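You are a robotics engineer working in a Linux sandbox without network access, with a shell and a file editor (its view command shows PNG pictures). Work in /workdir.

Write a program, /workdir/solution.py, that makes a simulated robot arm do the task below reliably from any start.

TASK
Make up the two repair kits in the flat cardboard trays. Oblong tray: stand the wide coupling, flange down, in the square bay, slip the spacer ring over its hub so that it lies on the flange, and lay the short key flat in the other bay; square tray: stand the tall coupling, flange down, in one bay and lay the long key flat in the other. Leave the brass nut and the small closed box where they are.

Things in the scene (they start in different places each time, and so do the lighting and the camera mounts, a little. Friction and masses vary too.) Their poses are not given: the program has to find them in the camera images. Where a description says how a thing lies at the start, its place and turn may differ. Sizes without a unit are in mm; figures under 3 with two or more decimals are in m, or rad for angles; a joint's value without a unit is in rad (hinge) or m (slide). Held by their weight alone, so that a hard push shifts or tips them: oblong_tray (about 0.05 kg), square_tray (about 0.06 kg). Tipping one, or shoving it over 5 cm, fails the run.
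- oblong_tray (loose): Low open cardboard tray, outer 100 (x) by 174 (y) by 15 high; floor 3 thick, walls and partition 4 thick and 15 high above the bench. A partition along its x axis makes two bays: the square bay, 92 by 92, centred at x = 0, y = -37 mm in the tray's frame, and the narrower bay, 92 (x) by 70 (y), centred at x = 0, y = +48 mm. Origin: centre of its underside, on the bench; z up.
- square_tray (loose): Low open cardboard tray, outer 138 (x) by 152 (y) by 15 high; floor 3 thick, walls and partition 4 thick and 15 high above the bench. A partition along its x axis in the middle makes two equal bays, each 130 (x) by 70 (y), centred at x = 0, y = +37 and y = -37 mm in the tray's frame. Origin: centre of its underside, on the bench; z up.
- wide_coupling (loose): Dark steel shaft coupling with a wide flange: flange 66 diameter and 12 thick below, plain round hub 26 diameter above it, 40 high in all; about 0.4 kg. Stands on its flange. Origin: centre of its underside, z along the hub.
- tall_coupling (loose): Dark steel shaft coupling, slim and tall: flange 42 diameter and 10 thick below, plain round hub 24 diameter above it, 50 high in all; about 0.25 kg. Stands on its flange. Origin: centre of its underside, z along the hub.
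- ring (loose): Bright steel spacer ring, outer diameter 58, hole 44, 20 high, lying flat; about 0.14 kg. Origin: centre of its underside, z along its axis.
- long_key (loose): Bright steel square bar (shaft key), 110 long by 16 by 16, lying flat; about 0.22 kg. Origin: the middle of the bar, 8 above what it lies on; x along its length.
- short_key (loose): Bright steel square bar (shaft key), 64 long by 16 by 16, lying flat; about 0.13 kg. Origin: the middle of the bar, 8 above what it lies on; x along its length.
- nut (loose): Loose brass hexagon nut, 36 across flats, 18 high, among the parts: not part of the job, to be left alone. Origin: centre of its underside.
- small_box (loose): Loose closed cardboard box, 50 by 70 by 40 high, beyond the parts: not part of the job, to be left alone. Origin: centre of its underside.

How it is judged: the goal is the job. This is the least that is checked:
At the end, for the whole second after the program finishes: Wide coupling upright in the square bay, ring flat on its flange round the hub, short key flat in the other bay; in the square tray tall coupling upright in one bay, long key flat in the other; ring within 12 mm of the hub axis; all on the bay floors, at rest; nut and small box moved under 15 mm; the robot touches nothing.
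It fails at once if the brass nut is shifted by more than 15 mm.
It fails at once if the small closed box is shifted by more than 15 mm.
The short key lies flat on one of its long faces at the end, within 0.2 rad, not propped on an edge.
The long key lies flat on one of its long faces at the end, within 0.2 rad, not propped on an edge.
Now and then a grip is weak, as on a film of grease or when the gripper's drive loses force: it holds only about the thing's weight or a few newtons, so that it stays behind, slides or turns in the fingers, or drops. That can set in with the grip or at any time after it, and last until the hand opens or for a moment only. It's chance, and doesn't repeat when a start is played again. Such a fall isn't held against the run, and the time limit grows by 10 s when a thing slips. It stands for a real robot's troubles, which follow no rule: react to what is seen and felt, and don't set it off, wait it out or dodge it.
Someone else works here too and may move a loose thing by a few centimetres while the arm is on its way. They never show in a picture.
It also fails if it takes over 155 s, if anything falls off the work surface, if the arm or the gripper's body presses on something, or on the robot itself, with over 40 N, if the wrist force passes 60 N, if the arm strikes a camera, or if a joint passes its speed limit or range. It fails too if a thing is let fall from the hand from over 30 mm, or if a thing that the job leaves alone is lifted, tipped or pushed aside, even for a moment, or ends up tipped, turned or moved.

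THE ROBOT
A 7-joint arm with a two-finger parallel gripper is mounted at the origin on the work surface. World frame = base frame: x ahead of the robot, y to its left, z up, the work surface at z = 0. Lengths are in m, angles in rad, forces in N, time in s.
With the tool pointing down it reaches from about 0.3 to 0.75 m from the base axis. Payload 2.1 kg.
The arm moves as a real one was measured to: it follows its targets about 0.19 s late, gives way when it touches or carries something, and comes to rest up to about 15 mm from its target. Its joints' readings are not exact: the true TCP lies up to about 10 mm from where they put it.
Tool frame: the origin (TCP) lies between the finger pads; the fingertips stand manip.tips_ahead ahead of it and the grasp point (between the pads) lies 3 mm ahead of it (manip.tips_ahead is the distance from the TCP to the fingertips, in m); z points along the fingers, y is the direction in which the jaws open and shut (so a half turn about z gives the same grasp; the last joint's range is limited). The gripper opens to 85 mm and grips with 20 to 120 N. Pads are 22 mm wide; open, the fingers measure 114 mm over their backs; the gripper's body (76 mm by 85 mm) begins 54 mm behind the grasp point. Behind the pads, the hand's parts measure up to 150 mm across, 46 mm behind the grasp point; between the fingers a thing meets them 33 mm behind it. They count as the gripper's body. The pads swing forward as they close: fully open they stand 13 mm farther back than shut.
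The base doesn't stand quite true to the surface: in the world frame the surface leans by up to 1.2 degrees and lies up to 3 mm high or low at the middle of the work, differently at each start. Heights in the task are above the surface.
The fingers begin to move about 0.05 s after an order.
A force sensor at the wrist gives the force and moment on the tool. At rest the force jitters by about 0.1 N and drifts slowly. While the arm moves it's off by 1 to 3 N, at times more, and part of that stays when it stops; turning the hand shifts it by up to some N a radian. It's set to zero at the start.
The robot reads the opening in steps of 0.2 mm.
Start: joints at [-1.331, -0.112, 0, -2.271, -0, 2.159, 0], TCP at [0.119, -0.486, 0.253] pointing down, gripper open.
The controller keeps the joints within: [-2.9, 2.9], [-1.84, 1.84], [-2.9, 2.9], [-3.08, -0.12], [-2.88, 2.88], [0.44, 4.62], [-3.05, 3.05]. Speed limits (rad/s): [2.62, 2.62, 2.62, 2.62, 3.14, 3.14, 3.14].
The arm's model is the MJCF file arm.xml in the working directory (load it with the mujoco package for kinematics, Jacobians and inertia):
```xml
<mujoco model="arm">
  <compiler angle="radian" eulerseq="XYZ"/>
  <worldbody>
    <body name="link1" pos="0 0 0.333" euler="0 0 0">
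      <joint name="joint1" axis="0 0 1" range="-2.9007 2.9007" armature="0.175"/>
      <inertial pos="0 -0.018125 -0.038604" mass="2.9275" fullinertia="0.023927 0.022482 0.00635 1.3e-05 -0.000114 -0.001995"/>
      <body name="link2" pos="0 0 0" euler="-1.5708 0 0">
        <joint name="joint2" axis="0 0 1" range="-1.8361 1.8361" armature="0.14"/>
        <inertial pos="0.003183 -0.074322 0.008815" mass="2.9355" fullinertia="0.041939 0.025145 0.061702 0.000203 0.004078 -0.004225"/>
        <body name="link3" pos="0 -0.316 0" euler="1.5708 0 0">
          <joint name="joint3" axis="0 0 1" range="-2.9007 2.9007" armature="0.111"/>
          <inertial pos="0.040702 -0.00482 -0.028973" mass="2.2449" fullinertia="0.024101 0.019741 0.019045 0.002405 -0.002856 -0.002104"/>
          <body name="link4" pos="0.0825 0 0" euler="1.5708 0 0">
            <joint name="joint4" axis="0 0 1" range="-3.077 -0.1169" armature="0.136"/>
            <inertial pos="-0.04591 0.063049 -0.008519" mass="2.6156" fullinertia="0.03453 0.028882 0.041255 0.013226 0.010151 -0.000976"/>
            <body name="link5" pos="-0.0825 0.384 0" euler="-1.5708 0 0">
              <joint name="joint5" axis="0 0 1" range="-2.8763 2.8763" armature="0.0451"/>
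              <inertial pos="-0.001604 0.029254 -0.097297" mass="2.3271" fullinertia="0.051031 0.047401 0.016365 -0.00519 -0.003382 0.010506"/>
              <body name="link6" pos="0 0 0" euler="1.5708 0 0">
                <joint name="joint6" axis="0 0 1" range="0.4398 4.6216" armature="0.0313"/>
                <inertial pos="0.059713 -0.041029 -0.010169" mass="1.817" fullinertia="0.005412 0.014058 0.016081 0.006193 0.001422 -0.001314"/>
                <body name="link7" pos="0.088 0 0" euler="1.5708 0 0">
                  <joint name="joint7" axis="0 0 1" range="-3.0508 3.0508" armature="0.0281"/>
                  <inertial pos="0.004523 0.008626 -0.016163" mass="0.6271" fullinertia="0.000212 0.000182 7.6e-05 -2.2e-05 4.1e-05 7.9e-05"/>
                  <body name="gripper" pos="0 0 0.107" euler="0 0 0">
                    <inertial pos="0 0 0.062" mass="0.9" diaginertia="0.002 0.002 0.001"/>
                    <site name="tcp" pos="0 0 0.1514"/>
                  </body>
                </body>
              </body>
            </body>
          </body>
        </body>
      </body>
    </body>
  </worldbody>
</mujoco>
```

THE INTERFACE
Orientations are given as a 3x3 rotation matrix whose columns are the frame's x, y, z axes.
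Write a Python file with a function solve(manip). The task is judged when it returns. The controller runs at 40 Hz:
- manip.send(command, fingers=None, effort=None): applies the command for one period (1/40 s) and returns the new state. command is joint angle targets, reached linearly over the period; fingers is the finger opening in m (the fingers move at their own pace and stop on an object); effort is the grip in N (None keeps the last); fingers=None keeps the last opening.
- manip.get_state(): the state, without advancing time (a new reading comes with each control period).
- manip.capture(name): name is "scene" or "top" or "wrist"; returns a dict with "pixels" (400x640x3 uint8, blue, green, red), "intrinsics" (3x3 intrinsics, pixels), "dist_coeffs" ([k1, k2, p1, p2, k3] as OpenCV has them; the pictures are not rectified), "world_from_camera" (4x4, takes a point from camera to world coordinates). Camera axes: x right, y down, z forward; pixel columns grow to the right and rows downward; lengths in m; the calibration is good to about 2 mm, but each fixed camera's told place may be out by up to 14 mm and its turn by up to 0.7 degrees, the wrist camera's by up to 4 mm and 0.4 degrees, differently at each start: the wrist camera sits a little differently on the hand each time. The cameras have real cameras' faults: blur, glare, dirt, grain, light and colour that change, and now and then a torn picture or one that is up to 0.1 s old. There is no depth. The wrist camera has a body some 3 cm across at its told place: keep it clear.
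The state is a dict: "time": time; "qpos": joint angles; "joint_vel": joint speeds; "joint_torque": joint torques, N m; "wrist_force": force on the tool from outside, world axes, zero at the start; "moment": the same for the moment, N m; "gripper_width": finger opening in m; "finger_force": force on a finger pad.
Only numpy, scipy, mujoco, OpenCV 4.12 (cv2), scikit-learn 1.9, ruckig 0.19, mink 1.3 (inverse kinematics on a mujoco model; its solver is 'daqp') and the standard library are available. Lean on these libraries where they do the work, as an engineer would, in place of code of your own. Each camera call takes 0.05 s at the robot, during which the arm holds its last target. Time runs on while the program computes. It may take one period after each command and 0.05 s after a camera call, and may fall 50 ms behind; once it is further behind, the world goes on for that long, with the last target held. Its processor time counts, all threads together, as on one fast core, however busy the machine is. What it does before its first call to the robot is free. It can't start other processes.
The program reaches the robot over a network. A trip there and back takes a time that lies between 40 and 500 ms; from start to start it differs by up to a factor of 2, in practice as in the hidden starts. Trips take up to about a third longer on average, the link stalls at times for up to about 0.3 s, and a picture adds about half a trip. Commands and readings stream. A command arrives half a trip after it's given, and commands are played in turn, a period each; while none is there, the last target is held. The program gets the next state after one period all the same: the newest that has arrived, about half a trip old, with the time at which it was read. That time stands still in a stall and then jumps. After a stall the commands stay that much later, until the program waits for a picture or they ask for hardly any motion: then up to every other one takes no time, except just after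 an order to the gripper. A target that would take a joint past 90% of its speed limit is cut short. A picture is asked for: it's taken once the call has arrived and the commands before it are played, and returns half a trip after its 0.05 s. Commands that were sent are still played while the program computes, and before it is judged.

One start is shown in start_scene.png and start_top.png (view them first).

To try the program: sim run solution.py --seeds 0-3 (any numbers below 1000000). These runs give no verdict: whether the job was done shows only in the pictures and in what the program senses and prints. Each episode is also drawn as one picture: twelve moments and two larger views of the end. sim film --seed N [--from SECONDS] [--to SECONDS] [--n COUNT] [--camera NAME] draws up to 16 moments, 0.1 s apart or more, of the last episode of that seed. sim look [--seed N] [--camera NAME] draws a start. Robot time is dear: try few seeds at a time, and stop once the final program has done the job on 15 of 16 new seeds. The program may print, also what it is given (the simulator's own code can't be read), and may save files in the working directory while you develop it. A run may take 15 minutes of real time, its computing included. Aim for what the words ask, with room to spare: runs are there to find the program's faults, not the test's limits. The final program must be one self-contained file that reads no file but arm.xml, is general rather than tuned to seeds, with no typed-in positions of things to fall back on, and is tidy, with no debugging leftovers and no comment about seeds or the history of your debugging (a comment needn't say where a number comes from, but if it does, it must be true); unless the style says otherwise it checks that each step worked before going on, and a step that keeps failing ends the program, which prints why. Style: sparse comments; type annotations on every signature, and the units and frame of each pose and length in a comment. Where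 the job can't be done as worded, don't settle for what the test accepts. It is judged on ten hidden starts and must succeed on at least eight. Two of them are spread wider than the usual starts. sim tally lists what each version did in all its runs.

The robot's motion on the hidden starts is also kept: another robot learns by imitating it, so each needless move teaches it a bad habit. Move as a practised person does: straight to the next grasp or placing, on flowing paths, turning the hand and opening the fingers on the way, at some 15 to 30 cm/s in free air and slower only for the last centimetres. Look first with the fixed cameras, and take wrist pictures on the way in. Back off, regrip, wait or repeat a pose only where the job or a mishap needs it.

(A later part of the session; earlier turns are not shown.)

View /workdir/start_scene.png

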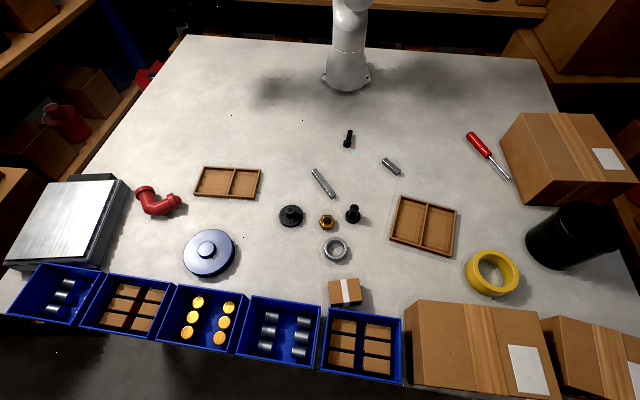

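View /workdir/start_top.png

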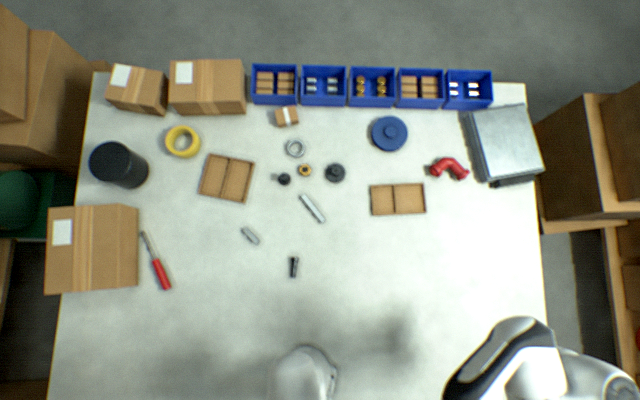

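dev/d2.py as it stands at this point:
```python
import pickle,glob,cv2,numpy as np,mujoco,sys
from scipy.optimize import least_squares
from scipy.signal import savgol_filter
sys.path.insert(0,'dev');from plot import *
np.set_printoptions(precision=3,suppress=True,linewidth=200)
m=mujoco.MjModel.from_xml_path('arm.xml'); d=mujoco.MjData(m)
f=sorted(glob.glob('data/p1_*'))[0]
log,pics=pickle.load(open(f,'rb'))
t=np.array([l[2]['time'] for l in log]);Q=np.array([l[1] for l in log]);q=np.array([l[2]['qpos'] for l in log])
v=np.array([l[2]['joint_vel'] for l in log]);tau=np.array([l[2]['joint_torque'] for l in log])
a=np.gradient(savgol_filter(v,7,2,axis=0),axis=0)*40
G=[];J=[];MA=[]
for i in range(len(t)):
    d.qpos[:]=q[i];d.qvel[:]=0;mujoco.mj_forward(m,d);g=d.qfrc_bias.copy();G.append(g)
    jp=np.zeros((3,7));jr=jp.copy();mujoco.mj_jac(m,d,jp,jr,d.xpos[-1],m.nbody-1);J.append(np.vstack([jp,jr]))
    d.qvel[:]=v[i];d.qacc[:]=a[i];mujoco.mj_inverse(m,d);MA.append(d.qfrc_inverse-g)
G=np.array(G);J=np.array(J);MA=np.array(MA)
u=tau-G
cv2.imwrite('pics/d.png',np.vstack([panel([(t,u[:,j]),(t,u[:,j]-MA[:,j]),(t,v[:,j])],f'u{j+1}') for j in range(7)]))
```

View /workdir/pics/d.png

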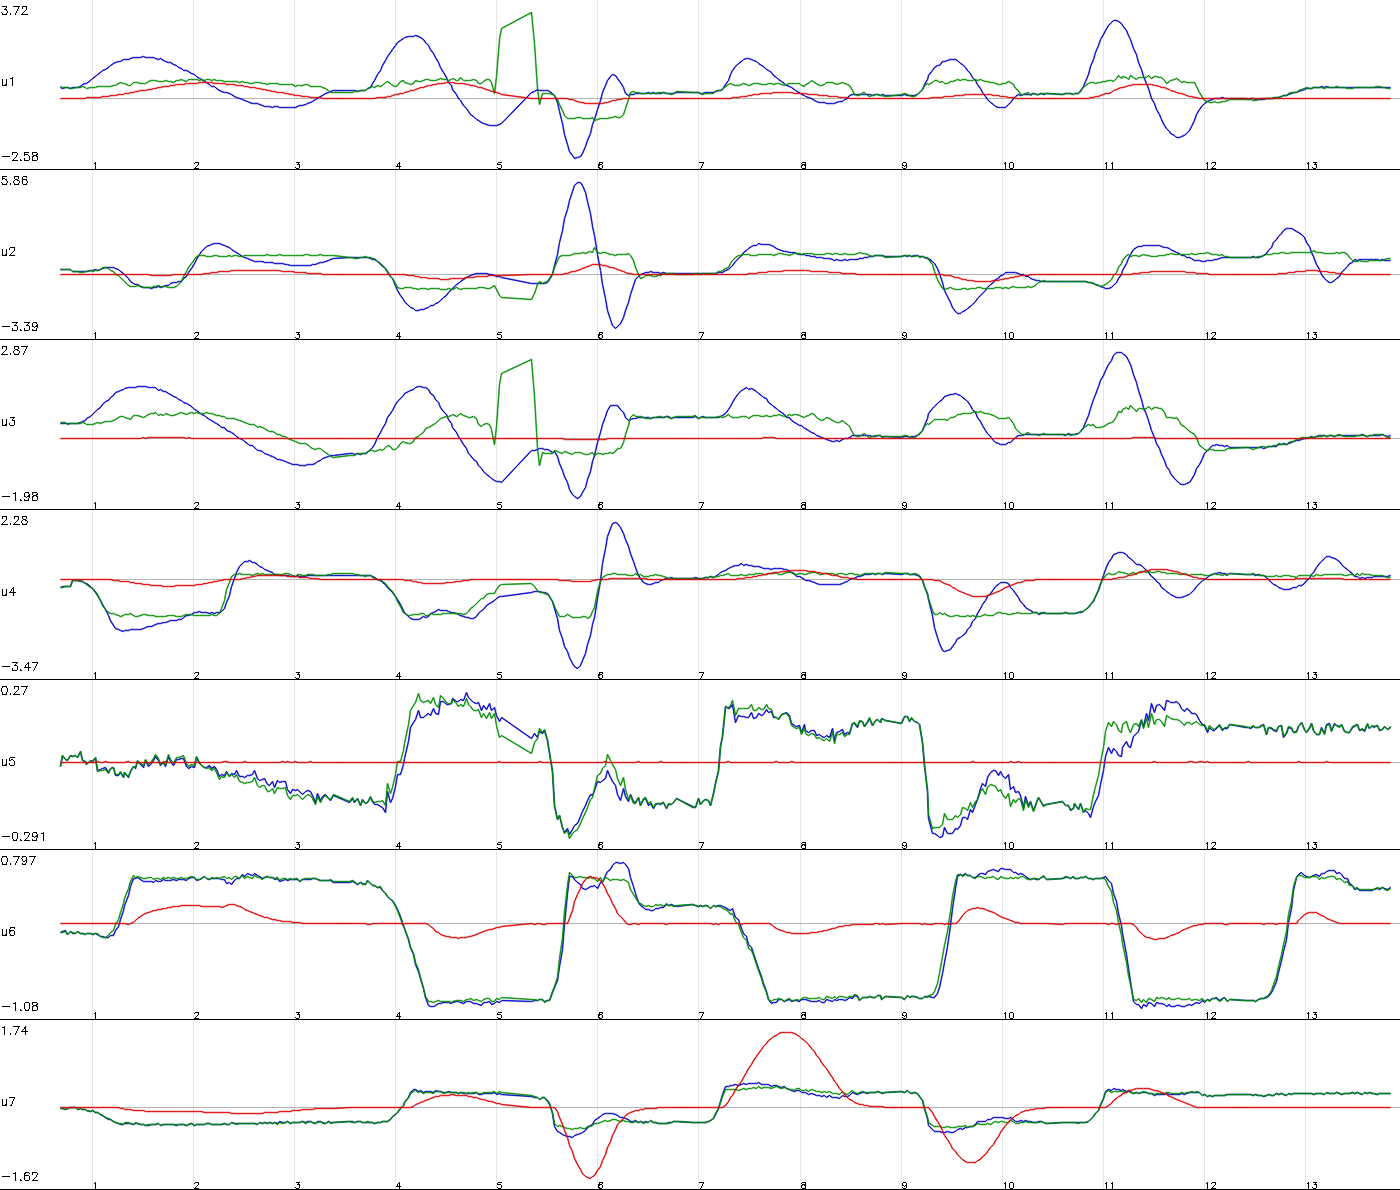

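```bash
cd /workdir; cat >> dev/d2.py <<'E'
from scipy.interpolate import interp1d
idx=np.arange(len(t))
seg=[0]+sorted(set(p['i'] for p in pics if p['i']>0))
tc=np.zeros(len(t));ok=np.ones(len(t),bool)
for s0,s1 in zip(seg[:-1],seg[1:]):
    tc[s0:s1]=np.median(t[s0:s1]-idx[s0:s1]/40)+idx[s0:s1]/40; ok[s0:s0+4]=False
def res(x,ret=False):
    e=interp1d(tc+x[0],Q,axis=0,bounds_error=False,fill_value=(Q[0],Q[-1]))(t)-q
    Kx=np.repeat(x[1:3],3);Dx=np.repeat(x[3:5],3)
    w=np.einsum('nij,nj->ni',J,e)*Kx-np.einsum('nij,nj->ni',J,v)*Dx
    p=np.einsum('nij,ni->nj',J,w)+e*x[5:12]-v*x[12:19]
    if ret:return p
    return (p+x[19:26]-u)[ok].ravel()
x0=np.r_[0.1,400,15,37,2,40,30,50,25,35,25,10,4,6,5,5,3,2,1,np.zeros(7)]
r=least_squares(res,x0,loss='soft_l1',f_scale=0.05,x_scale=np.abs(x0)+0.1);x=r.x
print(x[:5],x[5:12],x[12:19],x[19:],r.fun.reshape(-1,7).std(0),sep='\n')
p=res(x,True)-MA
for j in range(7):
    for sg in(1,-1):
        k=ok&(v[:,j]*sg>0.03)
        if k.sum()>5:print(j+1,sg,np.polyfit(v[k,j],p[k,j],1),np.median(p[k,j]))
E
python dev/d2.py
```

```text
[  0.12  387.284  16.979  34.7     2.26 ]
[  36.822   28.675   42.847   26.167 -255.877   23.088    8.326]
[ 5.231  7.179  2.276  5.701 -2.903  1.711  1.066]
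[-0.006  0.318  0.015  0.089 -0.006 -0.015 -0.031]
[0.181 0.079 0.175 0.067 0.027 0.024 0.027]
1 1 [0.438 0.571] 0.6808744801094085
1 -1 [-0.01  -0.915] -0.9197228656517925
2 1 [0.067 0.941] 0.9513592411677845
2 -1 [ 0.135 -1.173] -1.2116544827348519
3 -1 [-2.486 -0.722] -0.6455554753894837
4 1 [0.211 0.093] 0.12877047002921477
4 -1 [ 0.272 -1.394] -1.4242300958401357
6 1 [-0.044  0.618] 0.6062677136383547
6 -1 [ 0.16  -0.944] -0.9627165391291731
7 1 [0.046 0.379] 0.3900943256359955
7 -1 [ 0.047 -0.327] -0.3299431502873138
```

```bash
cd /workdir; cat > dev/probe2.py <<'E'
import pickle, uuid
def solve(manip):
    pics=[]
    for n in('scene','top','scene','top','wrist'):
        c=manip.capture(n);c['name']=n;c['state']=manip.get_state();pics.append(c)
    u=uuid.uuid4().hex[:6];print('ID',u)
    pickle.dump(pics,open('data/tmp_%s.pkl'%u,'wb'))
E
cat > dev/ren.py <<'E'
import sys,re,os
for l in sys.stdin:
    m=re.match(r'seed (\d+):',l)
    if m:s=int(m[1])
    m=re.search(r'ID (\w+)',l)
    if m:os.rename(f'data/tmp_{m[1]}.pkl',f'data/{sys.argv[1]}_{s:03d}.pkl')
    elif 'drawn' not in l:print(l,end='')
E
sim run dev/probe2.py --seeds 0-23 | python dev/ren.py f | tail -3
cat > dev/v2.py <<'E'
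import pickle,glob,cv2,numpy as np
def ortho(c,z=0.01,r=0.002):
    X,Y=np.meshgrid(np.arange(0.22,0.80,r),np.arange(-0.48,0.48,r),indexing='ij')
    P=np.stack([X,Y,X*0+z],-1).reshape(-1,3);T=np.linalg.inv(c['world_from_camera'])
    uv=cv2.projectPoints(P,cv2.Rodrigues(T[:3,:3])[0],T[:3,3],c['intrinsics'],c['dist_coeffs'])[0].reshape(*X.shape,2).astype(np.float32)
    return cv2.remap(c['pixels'],uv,None,cv2.INTER_CUBIC)
fs=sorted(glob.glob('data/f_*'))
for k in range(0,24,8):
    rows=[]
    for f in fs[k:k+8]:
        p=pickle.load(open(f,'rb'));rows.append(np.hstack([ortho(p[0]),ortho(p[1])]))
    cv2.imwrite(f'pics/o{k//8}.png',np.vstack([np.hstack(rows[i:i+2]) for i in range(0,8,2)]))
E
python dev/v2.py
```

View /workdir/pics/o0.png

View /workdir/pics/o1.png

View /workdir/pics/o2.png

```text
  peaks (forces smoothed over 0.04 s; joint_speed as a share of its limit): {'wrist_N': 0.06, 'joint_speed': 0.0}
  printed:
24 run
```

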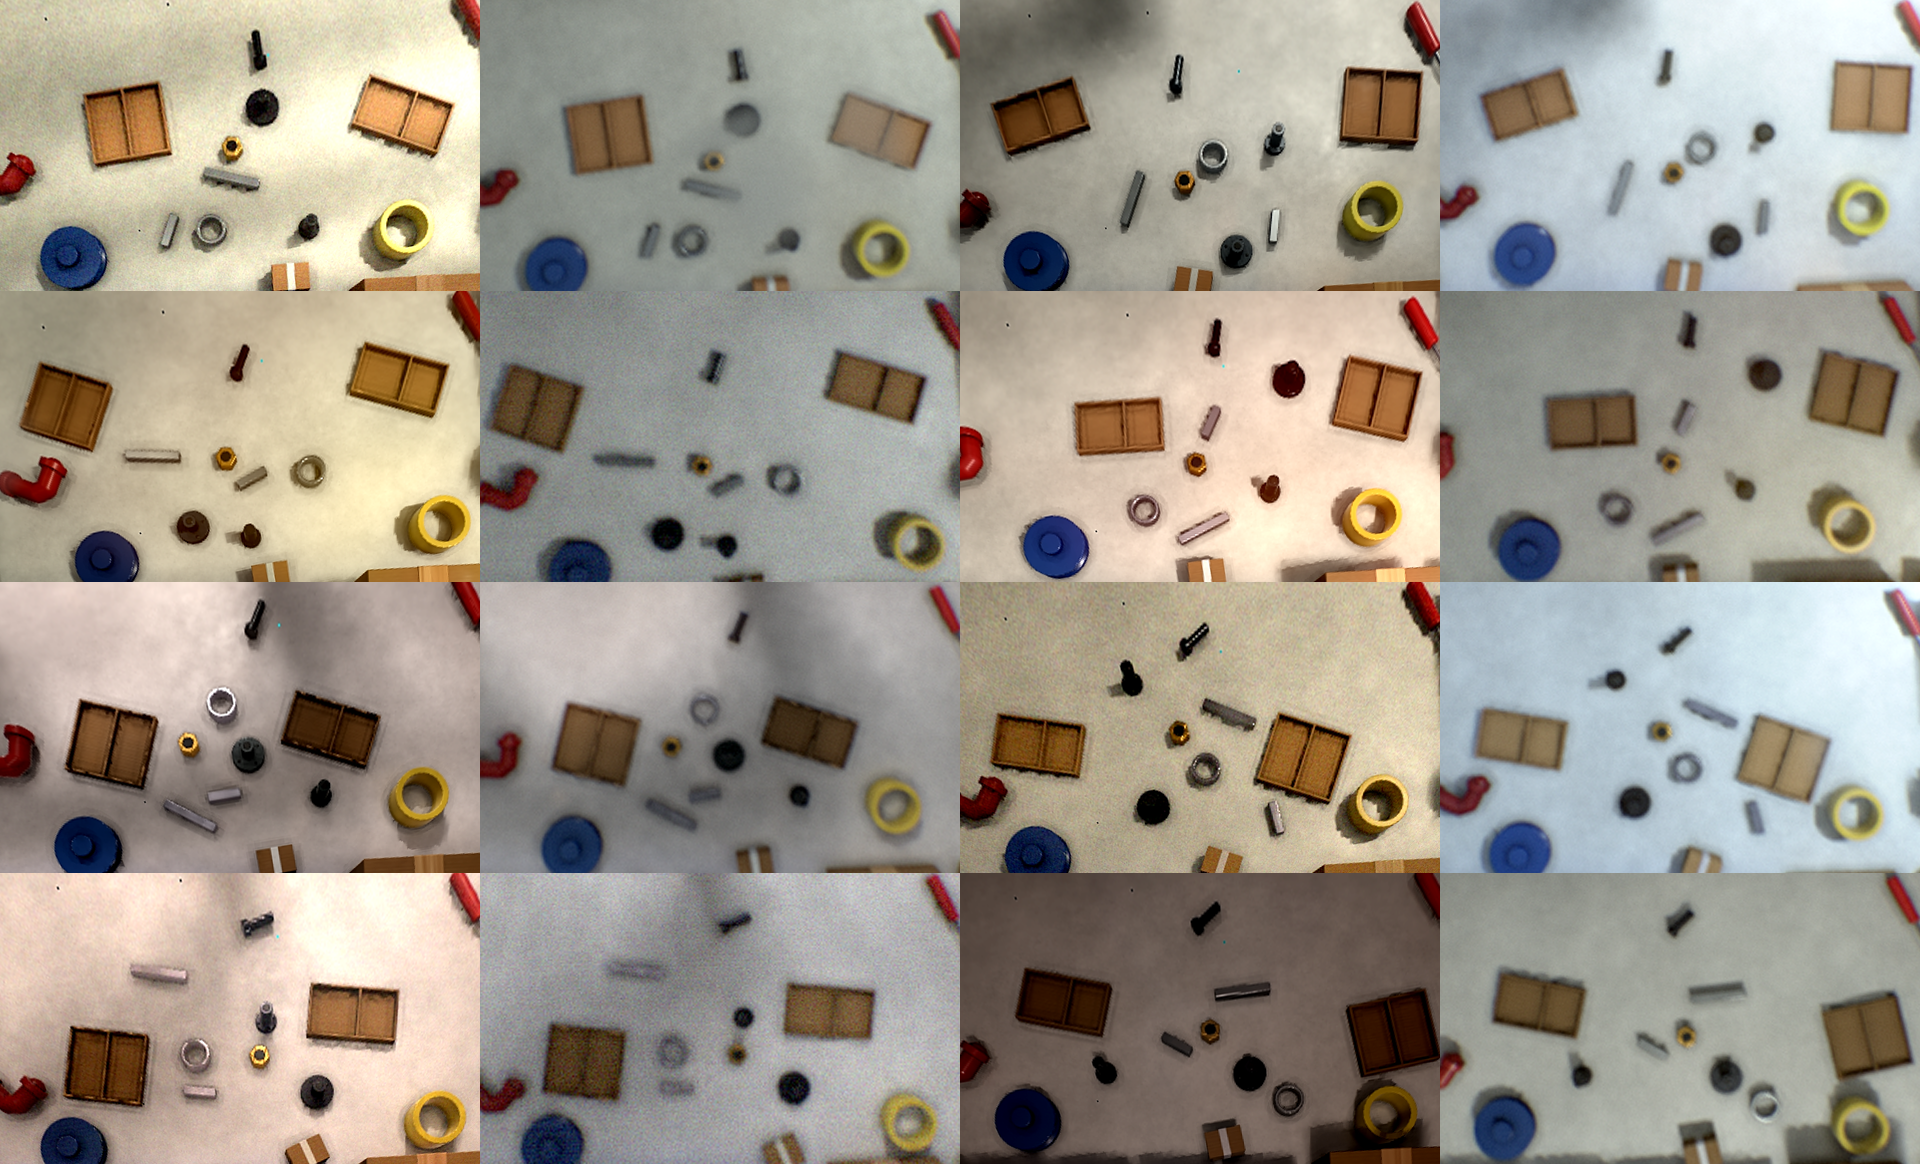

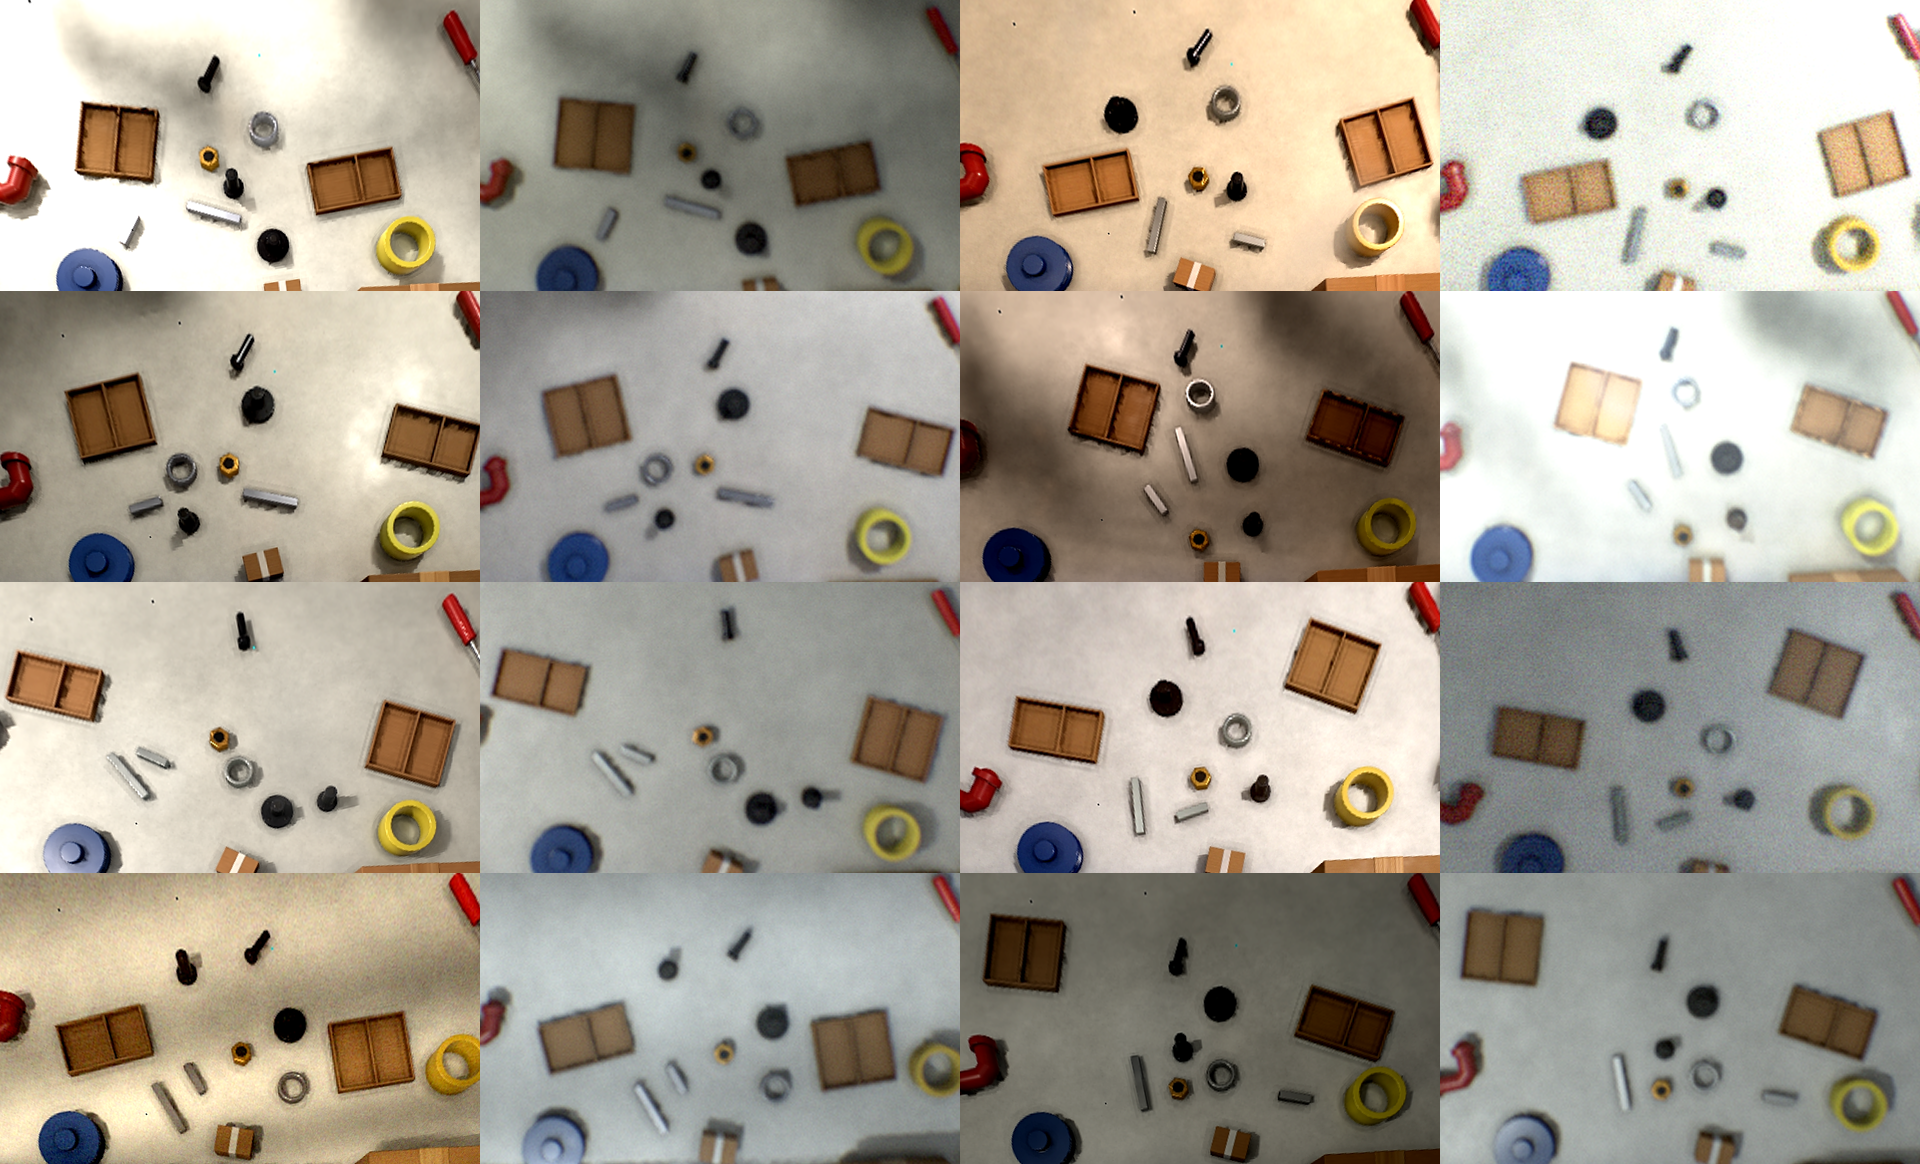

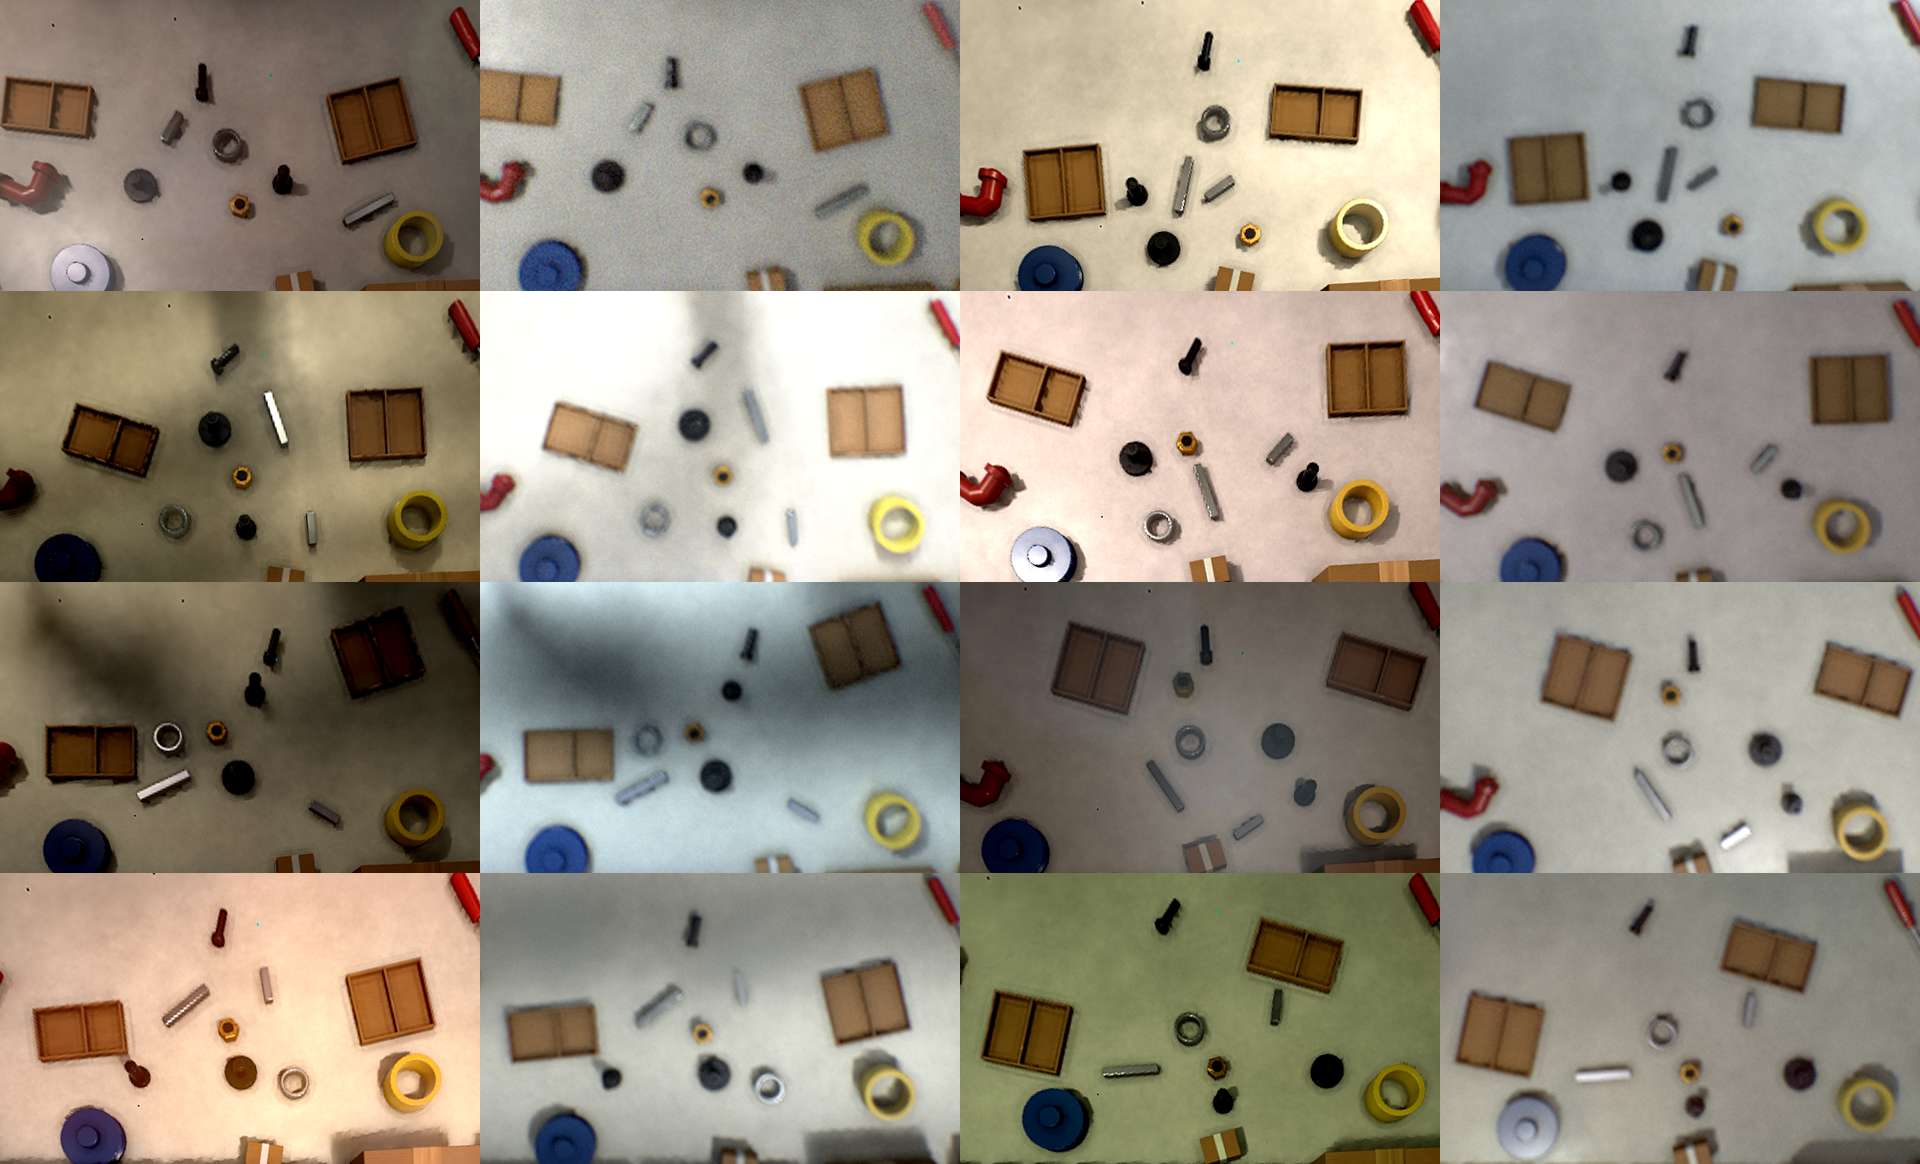

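```bash
cd /workdir; cat > dev/vis.py <<'E'
from __future__ import annotations

import itertools
from dataclasses import dataclass, field
from typing import Any, Callable

import cv2
import numpy as np
from scipy.spatial.transform import Rotation

Array = np.ndarray
cv2.setNumThreads(1)

# ---------------------------------------------------------------- shapes


@dataclass(frozen=True)
class Prism:
    """Upright cylinder or box, solid or a pocket. Lengths in m, in the thing's frame."""

    half_x: float
    half_y: float | None  # None for a cylinder of radius half_x
    bottom: float
    top: float
    y: float = 0.0
    pocket: bool = False

    def distance(self, points: Array) -> Array:
        """Signed level distance (m) from the outline to points (m, thing's frame)."""
        x, y = points[..., 0], points[..., 1] - self.y
        if self.half_y is None:
            return np.hypot(x, y) - self.half_x
        dx, dy = np.abs(x) - self.half_x, np.abs(y) - self.half_y
        return np.hypot(np.maximum(dx, 0), np.maximum(dy, 0)) + np.minimum(np.maximum(dx, dy), 0)

    def rim(self, z: float, spacing: float) -> tuple[Array, Array]:
        """Points (m, thing's frame) and unit tangents round the outline at height z (m)."""
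        if self.half_y is None:
            a = np.linspace(0, 2 * np.pi, max(10, int(2 * np.pi * self.half_x / spacing)), endpoint=False)
            xy, along = self.half_x * np.c_[np.cos(a), np.sin(a)], np.c_[-np.sin(a), np.cos(a)]
        else:
            corners = np.array([[1, 1], [-1, 1], [-1, -1], [1, -1]]) * [self.half_x, self.half_y]
            xy, along = np.empty((0, 2)), np.empty((0, 2))
            for start, side in zip(corners, np.roll(corners, -1, axis=0) - corners):
                length = np.linalg.norm(side)
                n = max(4, round(length / spacing))
                xy = np.r_[xy, start + np.outer((np.arange(n) + 0.5) / n, side)]
                along = np.r_[along, np.tile(side / length, (n, 1))]
        return np.c_[xy + [0, self.y], np.full(len(xy), z)], np.c_[along, np.zeros(len(xy))]


@dataclass(eq=False)
class Shape:
    """A thing's body. Its frame: origin at the centre of the underside, z up; lengths in m."""

    name: str
    finish: str  # card, brass, dark or bright
    prisms: tuple[Prism, ...]
    period: float = 0.0  # turn about z (rad) that leaves it the same; 0 if it is round
    rims: dict[float, tuple[Array, Array]] = field(default_factory=dict)

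    @property
    def height(self) -> float:
        return max(p.top for p in self.prisms)

    @property
    def reach(self) -> float:
        return float(np.hypot(self.prisms[0].half_x, self.prisms[0].half_y or 0.0))

    def contains(self, points: Array) -> Array:
        """Which points (m, thing's frame) lie within the material."""
        inside = np.zeros(points.shape[:-1], bool)
        for p in self.prisms:
            level = (points[..., 2] > p.bottom - 1e-6) & (points[..., 2] < p.top + 1e-6)
            if p.pocket:
                inside &= ~(level & (p.distance(points) < 1e-5))
            else:
                inside |= level & (p.distance(points) < -1e-5)
        return inside

    def edges(self, eye: Array, count: int) -> tuple[Array, Array]:
        """Points and tangents of the edges seen from eye (m, thing's frame), about count to a rim."""
        base = self.prisms[0]
        girth = 2 * np.pi * base.half_x if base.half_y is None else 4 * (base.half_x + base.half_y)
        spacing = girth / count
        if count not in self.rims:
            rims = [p.rim(p.top, spacing) for p in self.prisms]
            rims += [p.rim(p.bottom, spacing) for p in self.prisms if p.bottom == 0]
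            self.rims[count] = np.vstack([r[0] for r in rims]), np.vstack([r[1] for r in rims])
        points, tangents = self.rims[count]
        across = np.array([-eye[1], eye[0], 0]) / np.hypot(eye[0], eye[1])
        slant = np.hypot(eye[0], eye[1]) / np.linalg.norm(eye)
        for p in self.prisms:
            n = int((p.top - p.bottom) * slant / spacing)
            if p.half_y is None and not p.pocket and n:
                line = np.outer(p.bottom + (np.arange(n) + 0.5) / n * (p.top - p.bottom), [0, 0, 1])
                points = np.vstack([points, line + across * p.half_x * 1.01, line - across * p.half_x * 1.01])
                tangents = np.vstack([tangents, np.tile([0, 0, 1], (2 * n, 1))])
        rays = eye - points
        rays /= np.linalg.norm(rays, axis=1, keepdims=True)
        steps = np.geomspace(0.001, 1.2 * self.height, 9)[:, None, None]
        seen = ~self.contains(points + steps * rays).any(axis=0)
        return points[seen], tangents[seen]

    def skin(self) -> Array:
        """Points (m, thing's frame) spread over the upper faces."""
        base = self.prisms[0]
        if self.finish == "card":
            return base.rim(0.003, 0.05)[0] * [0.7, 0.7, 1]
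        if base.half_y is not None:
            return np.c_[np.linspace(-0.8, 0.8, 8) * base.half_x, np.zeros(8), np.full(8, base.top)]
        share = 0.88 if self.prisms[-1].pocket else 0.7
        return base.rim(base.top, 1.0)[0] * [share, share, 1]


OBLONG = Shape("oblong tray", "card", (
    Prism(0.050, 0.087, 0, 0.015),
    Prism(0.046, 0.046, 0.003, 0.015, y=-0.037, pocket=True),
    Prism(0.046, 0.035, 0.003, 0.015, y=0.048, pocket=True)), 2 * np.pi)
SQUARE = Shape("square tray", "card", (
    Prism(0.069, 0.076, 0, 0.015),
    Prism(0.065, 0.035, 0.003, 0.015, y=-0.037, pocket=True),
    Prism(0.065, 0.035, 0.003, 0.015, y=0.037, pocket=True)), np.pi)
WIDE = Shape("wide coupling", "dark", (Prism(0.033, None, 0, 0.012), Prism(0.013, None, 0.012, 0.040)))
TALL = Shape("tall coupling", "dark", (Prism(0.021, None, 0, 0.010), Prism(0.012, None, 0.010, 0.050)))
RING = Shape("ring", "bright", (Prism(0.029, None, 0, 0.020), Prism(0.022, None, 0, 0.020, pocket=True)))
LONG = Shape("long key", "bright", (Prism(0.055, 0.008, 0, 0.016),), np.pi)
SHORT = Shape("short key", "bright", (Prism(0.032, 0.008, 0, 0.016),), np.pi)
NUT = Shape("nut", "brass", (Prism(0.0195, None, 0, 0.018), Prism(0.010, None, 0.017, 0.018, pocket=True)))
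TRAYS = (OBLONG, SQUARE)
PARTS = (WIDE, RING, SHORT, TALL, LONG)


def frame(pose: Array) -> Array:
    """4x4 of an upright pose (x, y, z in m, yaw in rad)."""
    c, s = np.cos(pose[3]), np.sin(pose[3])
    return np.array([[c, -s, 0, pose[0]], [s, c, 0, pose[1]], [0, 0, 1, pose[2]], [0, 0, 0, 1]])


def apply(transform: Array, points: Array) -> Array:
    return points @ transform[:3, :3].T + transform[:3, 3]


def wrap(angle: Array | float, period: float = 2 * np.pi) -> Array | float:
    return (angle + period / 2) % period - period / 2


# ---------------------------------------------------------------- vision


def sample(image: Array, u: Array, v: Array) -> Array:
    return cv2.remap(image, u.astype(np.float32, copy=False), v.astype(np.float32, copy=False), cv2.INTER_LINEAR)


def gradients(tones: Array, blur: float) -> tuple[Array, Array]:
    smooth = cv2.GaussianBlur(tones, (0, 0), blur)
    return cv2.Sobel(smooth, -1, 1, 0, scale=0.125), cv2.Sobel(smooth, -1, 0, 1, scale=0.125)


class View:
    """An undistorted picture as log brightness, warmth (red over blue) and greenness."""

    maps: dict[bytes, tuple[Array, Array]] = {}

    def __init__(self, shot: dict[str, Array]) -> None:
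        self.matrix = np.array(shot["intrinsics"])
        self.pose = np.array(shot["world_from_camera"])  # m, world from camera
        key = self.matrix.tobytes()
        if key not in self.maps:
            self.maps[key] = cv2.initUndistortRectifyMap(
                self.matrix, np.array(shot["dist_coeffs"]), None, self.matrix, shot["pixels"].shape[1::-1], cv2.CV_16SC2)
        pixels = cv2.remap(shot["pixels"], *self.maps[key], cv2.INTER_LINEAR, borderMode=cv2.BORDER_REPLICATE)
        logs = cv2.LUT(pixels, np.log(np.arange(256) + 0.25 * np.median(pixels[::8, ::8]) + 1).astype(np.float32))
        self.tones = cv2.transform(logs, np.array([[0.25, 0.5, 0.25], [-1, 0, 1], [-0.5, 1, -0.5]]))
        self.clear = np.zeros(pixels.shape[:2], np.uint8)  # 1 where nothing hides the scene
        self.clear[4:-4, 4:-4] = 1

    @property
    def eye(self) -> Array:
        return self.pose[:3, 3]

    def project(self, points: Array) -> Array:
        """Pixels of points (m, world)."""
        rays = (points - self.eye) @ self.pose[:3, :3] @ self.matrix.T
        return rays[..., :2] / np.maximum(rays[..., 2:], 1e-3)

    def hide(self, points: Array) -> None:
        """Leaves the hull of points (m, world) out of account."""
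        hull = cv2.convexHull(np.clip(self.project(points), -3000, 3000).astype(np.int32))
        cv2.fillConvexPoly(self.clear, hull, 0)
        cv2.polylines(self.clear, [hull], True, 0, 9)


class Plan:
    """A view redrawn on a level plane: columns along world x, rows along world y."""

    def __init__(self, view: View, low: Array, high: Array, z: float, cell: float) -> None:
        """low, high: corners (m, world xy); z: the plane's height (m, world); cell: pixel size (m)."""
        self.eye, self.low, self.z, self.cell = view.eye, low, z, cell
        size = tuple(np.ceil((high - low) / cell).astype(int))
        warp = view.matrix @ view.pose[:3, :3].T @ np.c_[[cell, 0, 0], [0, cell, 0], np.r_[low, z] - view.eye]
        flags = cv2.INTER_LINEAR | cv2.WARP_INVERSE_MAP
        tones = cv2.warpPerspective(view.tones, warp, size, flags=flags, borderMode=cv2.BORDER_REPLICATE)
        self.clear = cv2.warpPerspective(view.clear, warp, size, flags=flags).astype(np.float32)
        gx, gy = (g * np.float32([1, 0.7, 0.4]) for g in gradients(tones, 0.9))
        xx, yy, xy = (cv2.transform(p, np.ones((1, 3))) for p in (gx * gx, gy * gy, gx * gy))
        floor = 5 * np.median((xx + yy)[::3, ::3]) + 0.012 ** 2
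        gain = self.clear / (xx + yy + floor)
        # Edge direction as a doubled angle, so that it doesn't matter which side is brighter.
        self.edges = cv2.merge([(xx - yy) * gain, 2 * xy * gain, self.clear])
        self.contrast = cv2.GaussianBlur(tones, (0, 0), 1.0) - self.bench(tones)

    def bench(self, tones: Array) -> Array:
        """The bare bench's tones, carried on under the things."""
        small = cv2.resize(tones, None, fx=self.cell / 0.008, fy=self.cell / 0.008, interpolation=cv2.INTER_AREA)
        clear = cv2.resize(self.clear, small.shape[1::-1], interpolation=cv2.INTER_AREA) > 0.99
        weight = (clear & (np.abs(small[..., 1] - np.median(small[..., 1][clear])) < 0.15)).astype(np.float32)
        bare = weight
        for _ in range(3):
            sums = cv2.GaussianBlur(np.dstack([small * bare[..., None], bare]), (0, 0), 4.0)
            level = (sums[..., :3] + 1e-3 * np.median(small[weight > 0], axis=0)) / (sums[..., 3:] + 1e-3)
            bare = weight * (np.abs(small[..., 0] - level[..., 0]) < 0.15)
        return cv2.resize(level.astype(np.float32), tones.shape[1::-1])

    def cast(self, points: Array) -> tuple[Array, Array]:
        """Pixels of points (m, world), and the pixels each moves per m of level shift."""
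        scale = (self.eye[2] - self.z) / (self.eye[2] - points[:, 2:])
        return (self.eye[:2] + (points[:, :2] - self.eye[:2]) * scale - self.low) / self.cell, scale / self.cell

    def read(self, image: Array, points: Array, shifts: Array) -> Array:
        pixels, scale = (a.astype(np.float32) for a in self.cast(points))
        shifts = shifts.astype(np.float32)
        return sample(image, pixels[:, 0] + shifts[:, :1] * scale.T, pixels[:, 1] + shifts[:, 1:] * scale.T)

    def score(self, shape: Shape, body: Array, shifts: Array) -> Array:
        """How well the shape fits at body (4x4, m, world), moved by each of shifts (m, world xy)."""
        points, tangents = shape.edges(apply(np.linalg.inv(body), self.eye), 36 if shape in TRAYS else 22)
        points, tangents = apply(body, points), tangents @ body[:3, :3].T
        along = self.cast(points + 1e-3 * tangents)[0] - self.cast(points)[0]
        angle = 2 * np.arctan2(along[:, 1], along[:, 0])
        found = self.read(self.edges, points, shifts).reshape(len(shifts), -1)
        weights = np.zeros((len(points), 3, 2), np.float32)
        weights[:, 0, 0], weights[:, 1, 0], weights[:, 2, 1] = -np.cos(angle), -np.sin(angle), 1
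        agree, seen = (found @ weights.reshape(-1, 2)).T
        skin = self.read(self.contrast, apply(body, shape.skin()), shifts)
        bright, warm, _ = np.einsum("ijk->ki", skin) / skin.shape[1]
        if shape.finish in ("card", "brass"):
            misfit = np.clip(1 - warm / 0.25, 0, 1.5)
        else:
            misfit = np.clip(np.abs(warm) / 0.25 - 0.8, 0, 1)
            misfit += np.clip(1 + bright / 0.5, 0, 1) if shape.finish == "dark" else np.clip(-bright / 0.5 - 1, 0, 1)
        return agree / (0.75 * seen + 0.25 * len(points)) - 0.35 * misfit
E
cat > dev/t1.py <<'E'
import sys,pickle,glob,time;sys.path.insert(0,'dev')
from vis import *
LOW,HIGH=np.array([0.2,-0.56]),np.array([0.82,0.56])
fs=sorted(glob.glob('data/f_*'));rows=[]
for f in [fs[i] for i in (0,8,11,20,21,22)]:
    p=pickle.load(open(f,'rb'));t=time.process_time()
    P=[Plan(View(c),LOW,HIGH,0.01,0.002) for c in p[:2]];print(time.process_time()-t)
    r=[]
    for pl in P:
        r+=[np.clip(128+pl.contrast*120,0,255).transpose(1,0,2),np.dstack([np.hypot(pl.edges[...,0],pl.edges[...,1]).T*255]*3)]
    rows.append(np.hstack(r))
cv2.imwrite('pics/a.png',np.vstack(rows))
E
OMP_NUM_THREADS=1 python dev/t1.py
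```

View /workdir/pics/a.png

```text
0.04309982099999998
0.03439486000000003
0.028759502999999964
0.03024358599999999
0.02754114200000002
0.02805560099999993
[ WARN:0@0.714] global loadsave.cpp:1063 imwrite_ Unsupported depth image for selected encoder is fallbacked to CV_8U.
```

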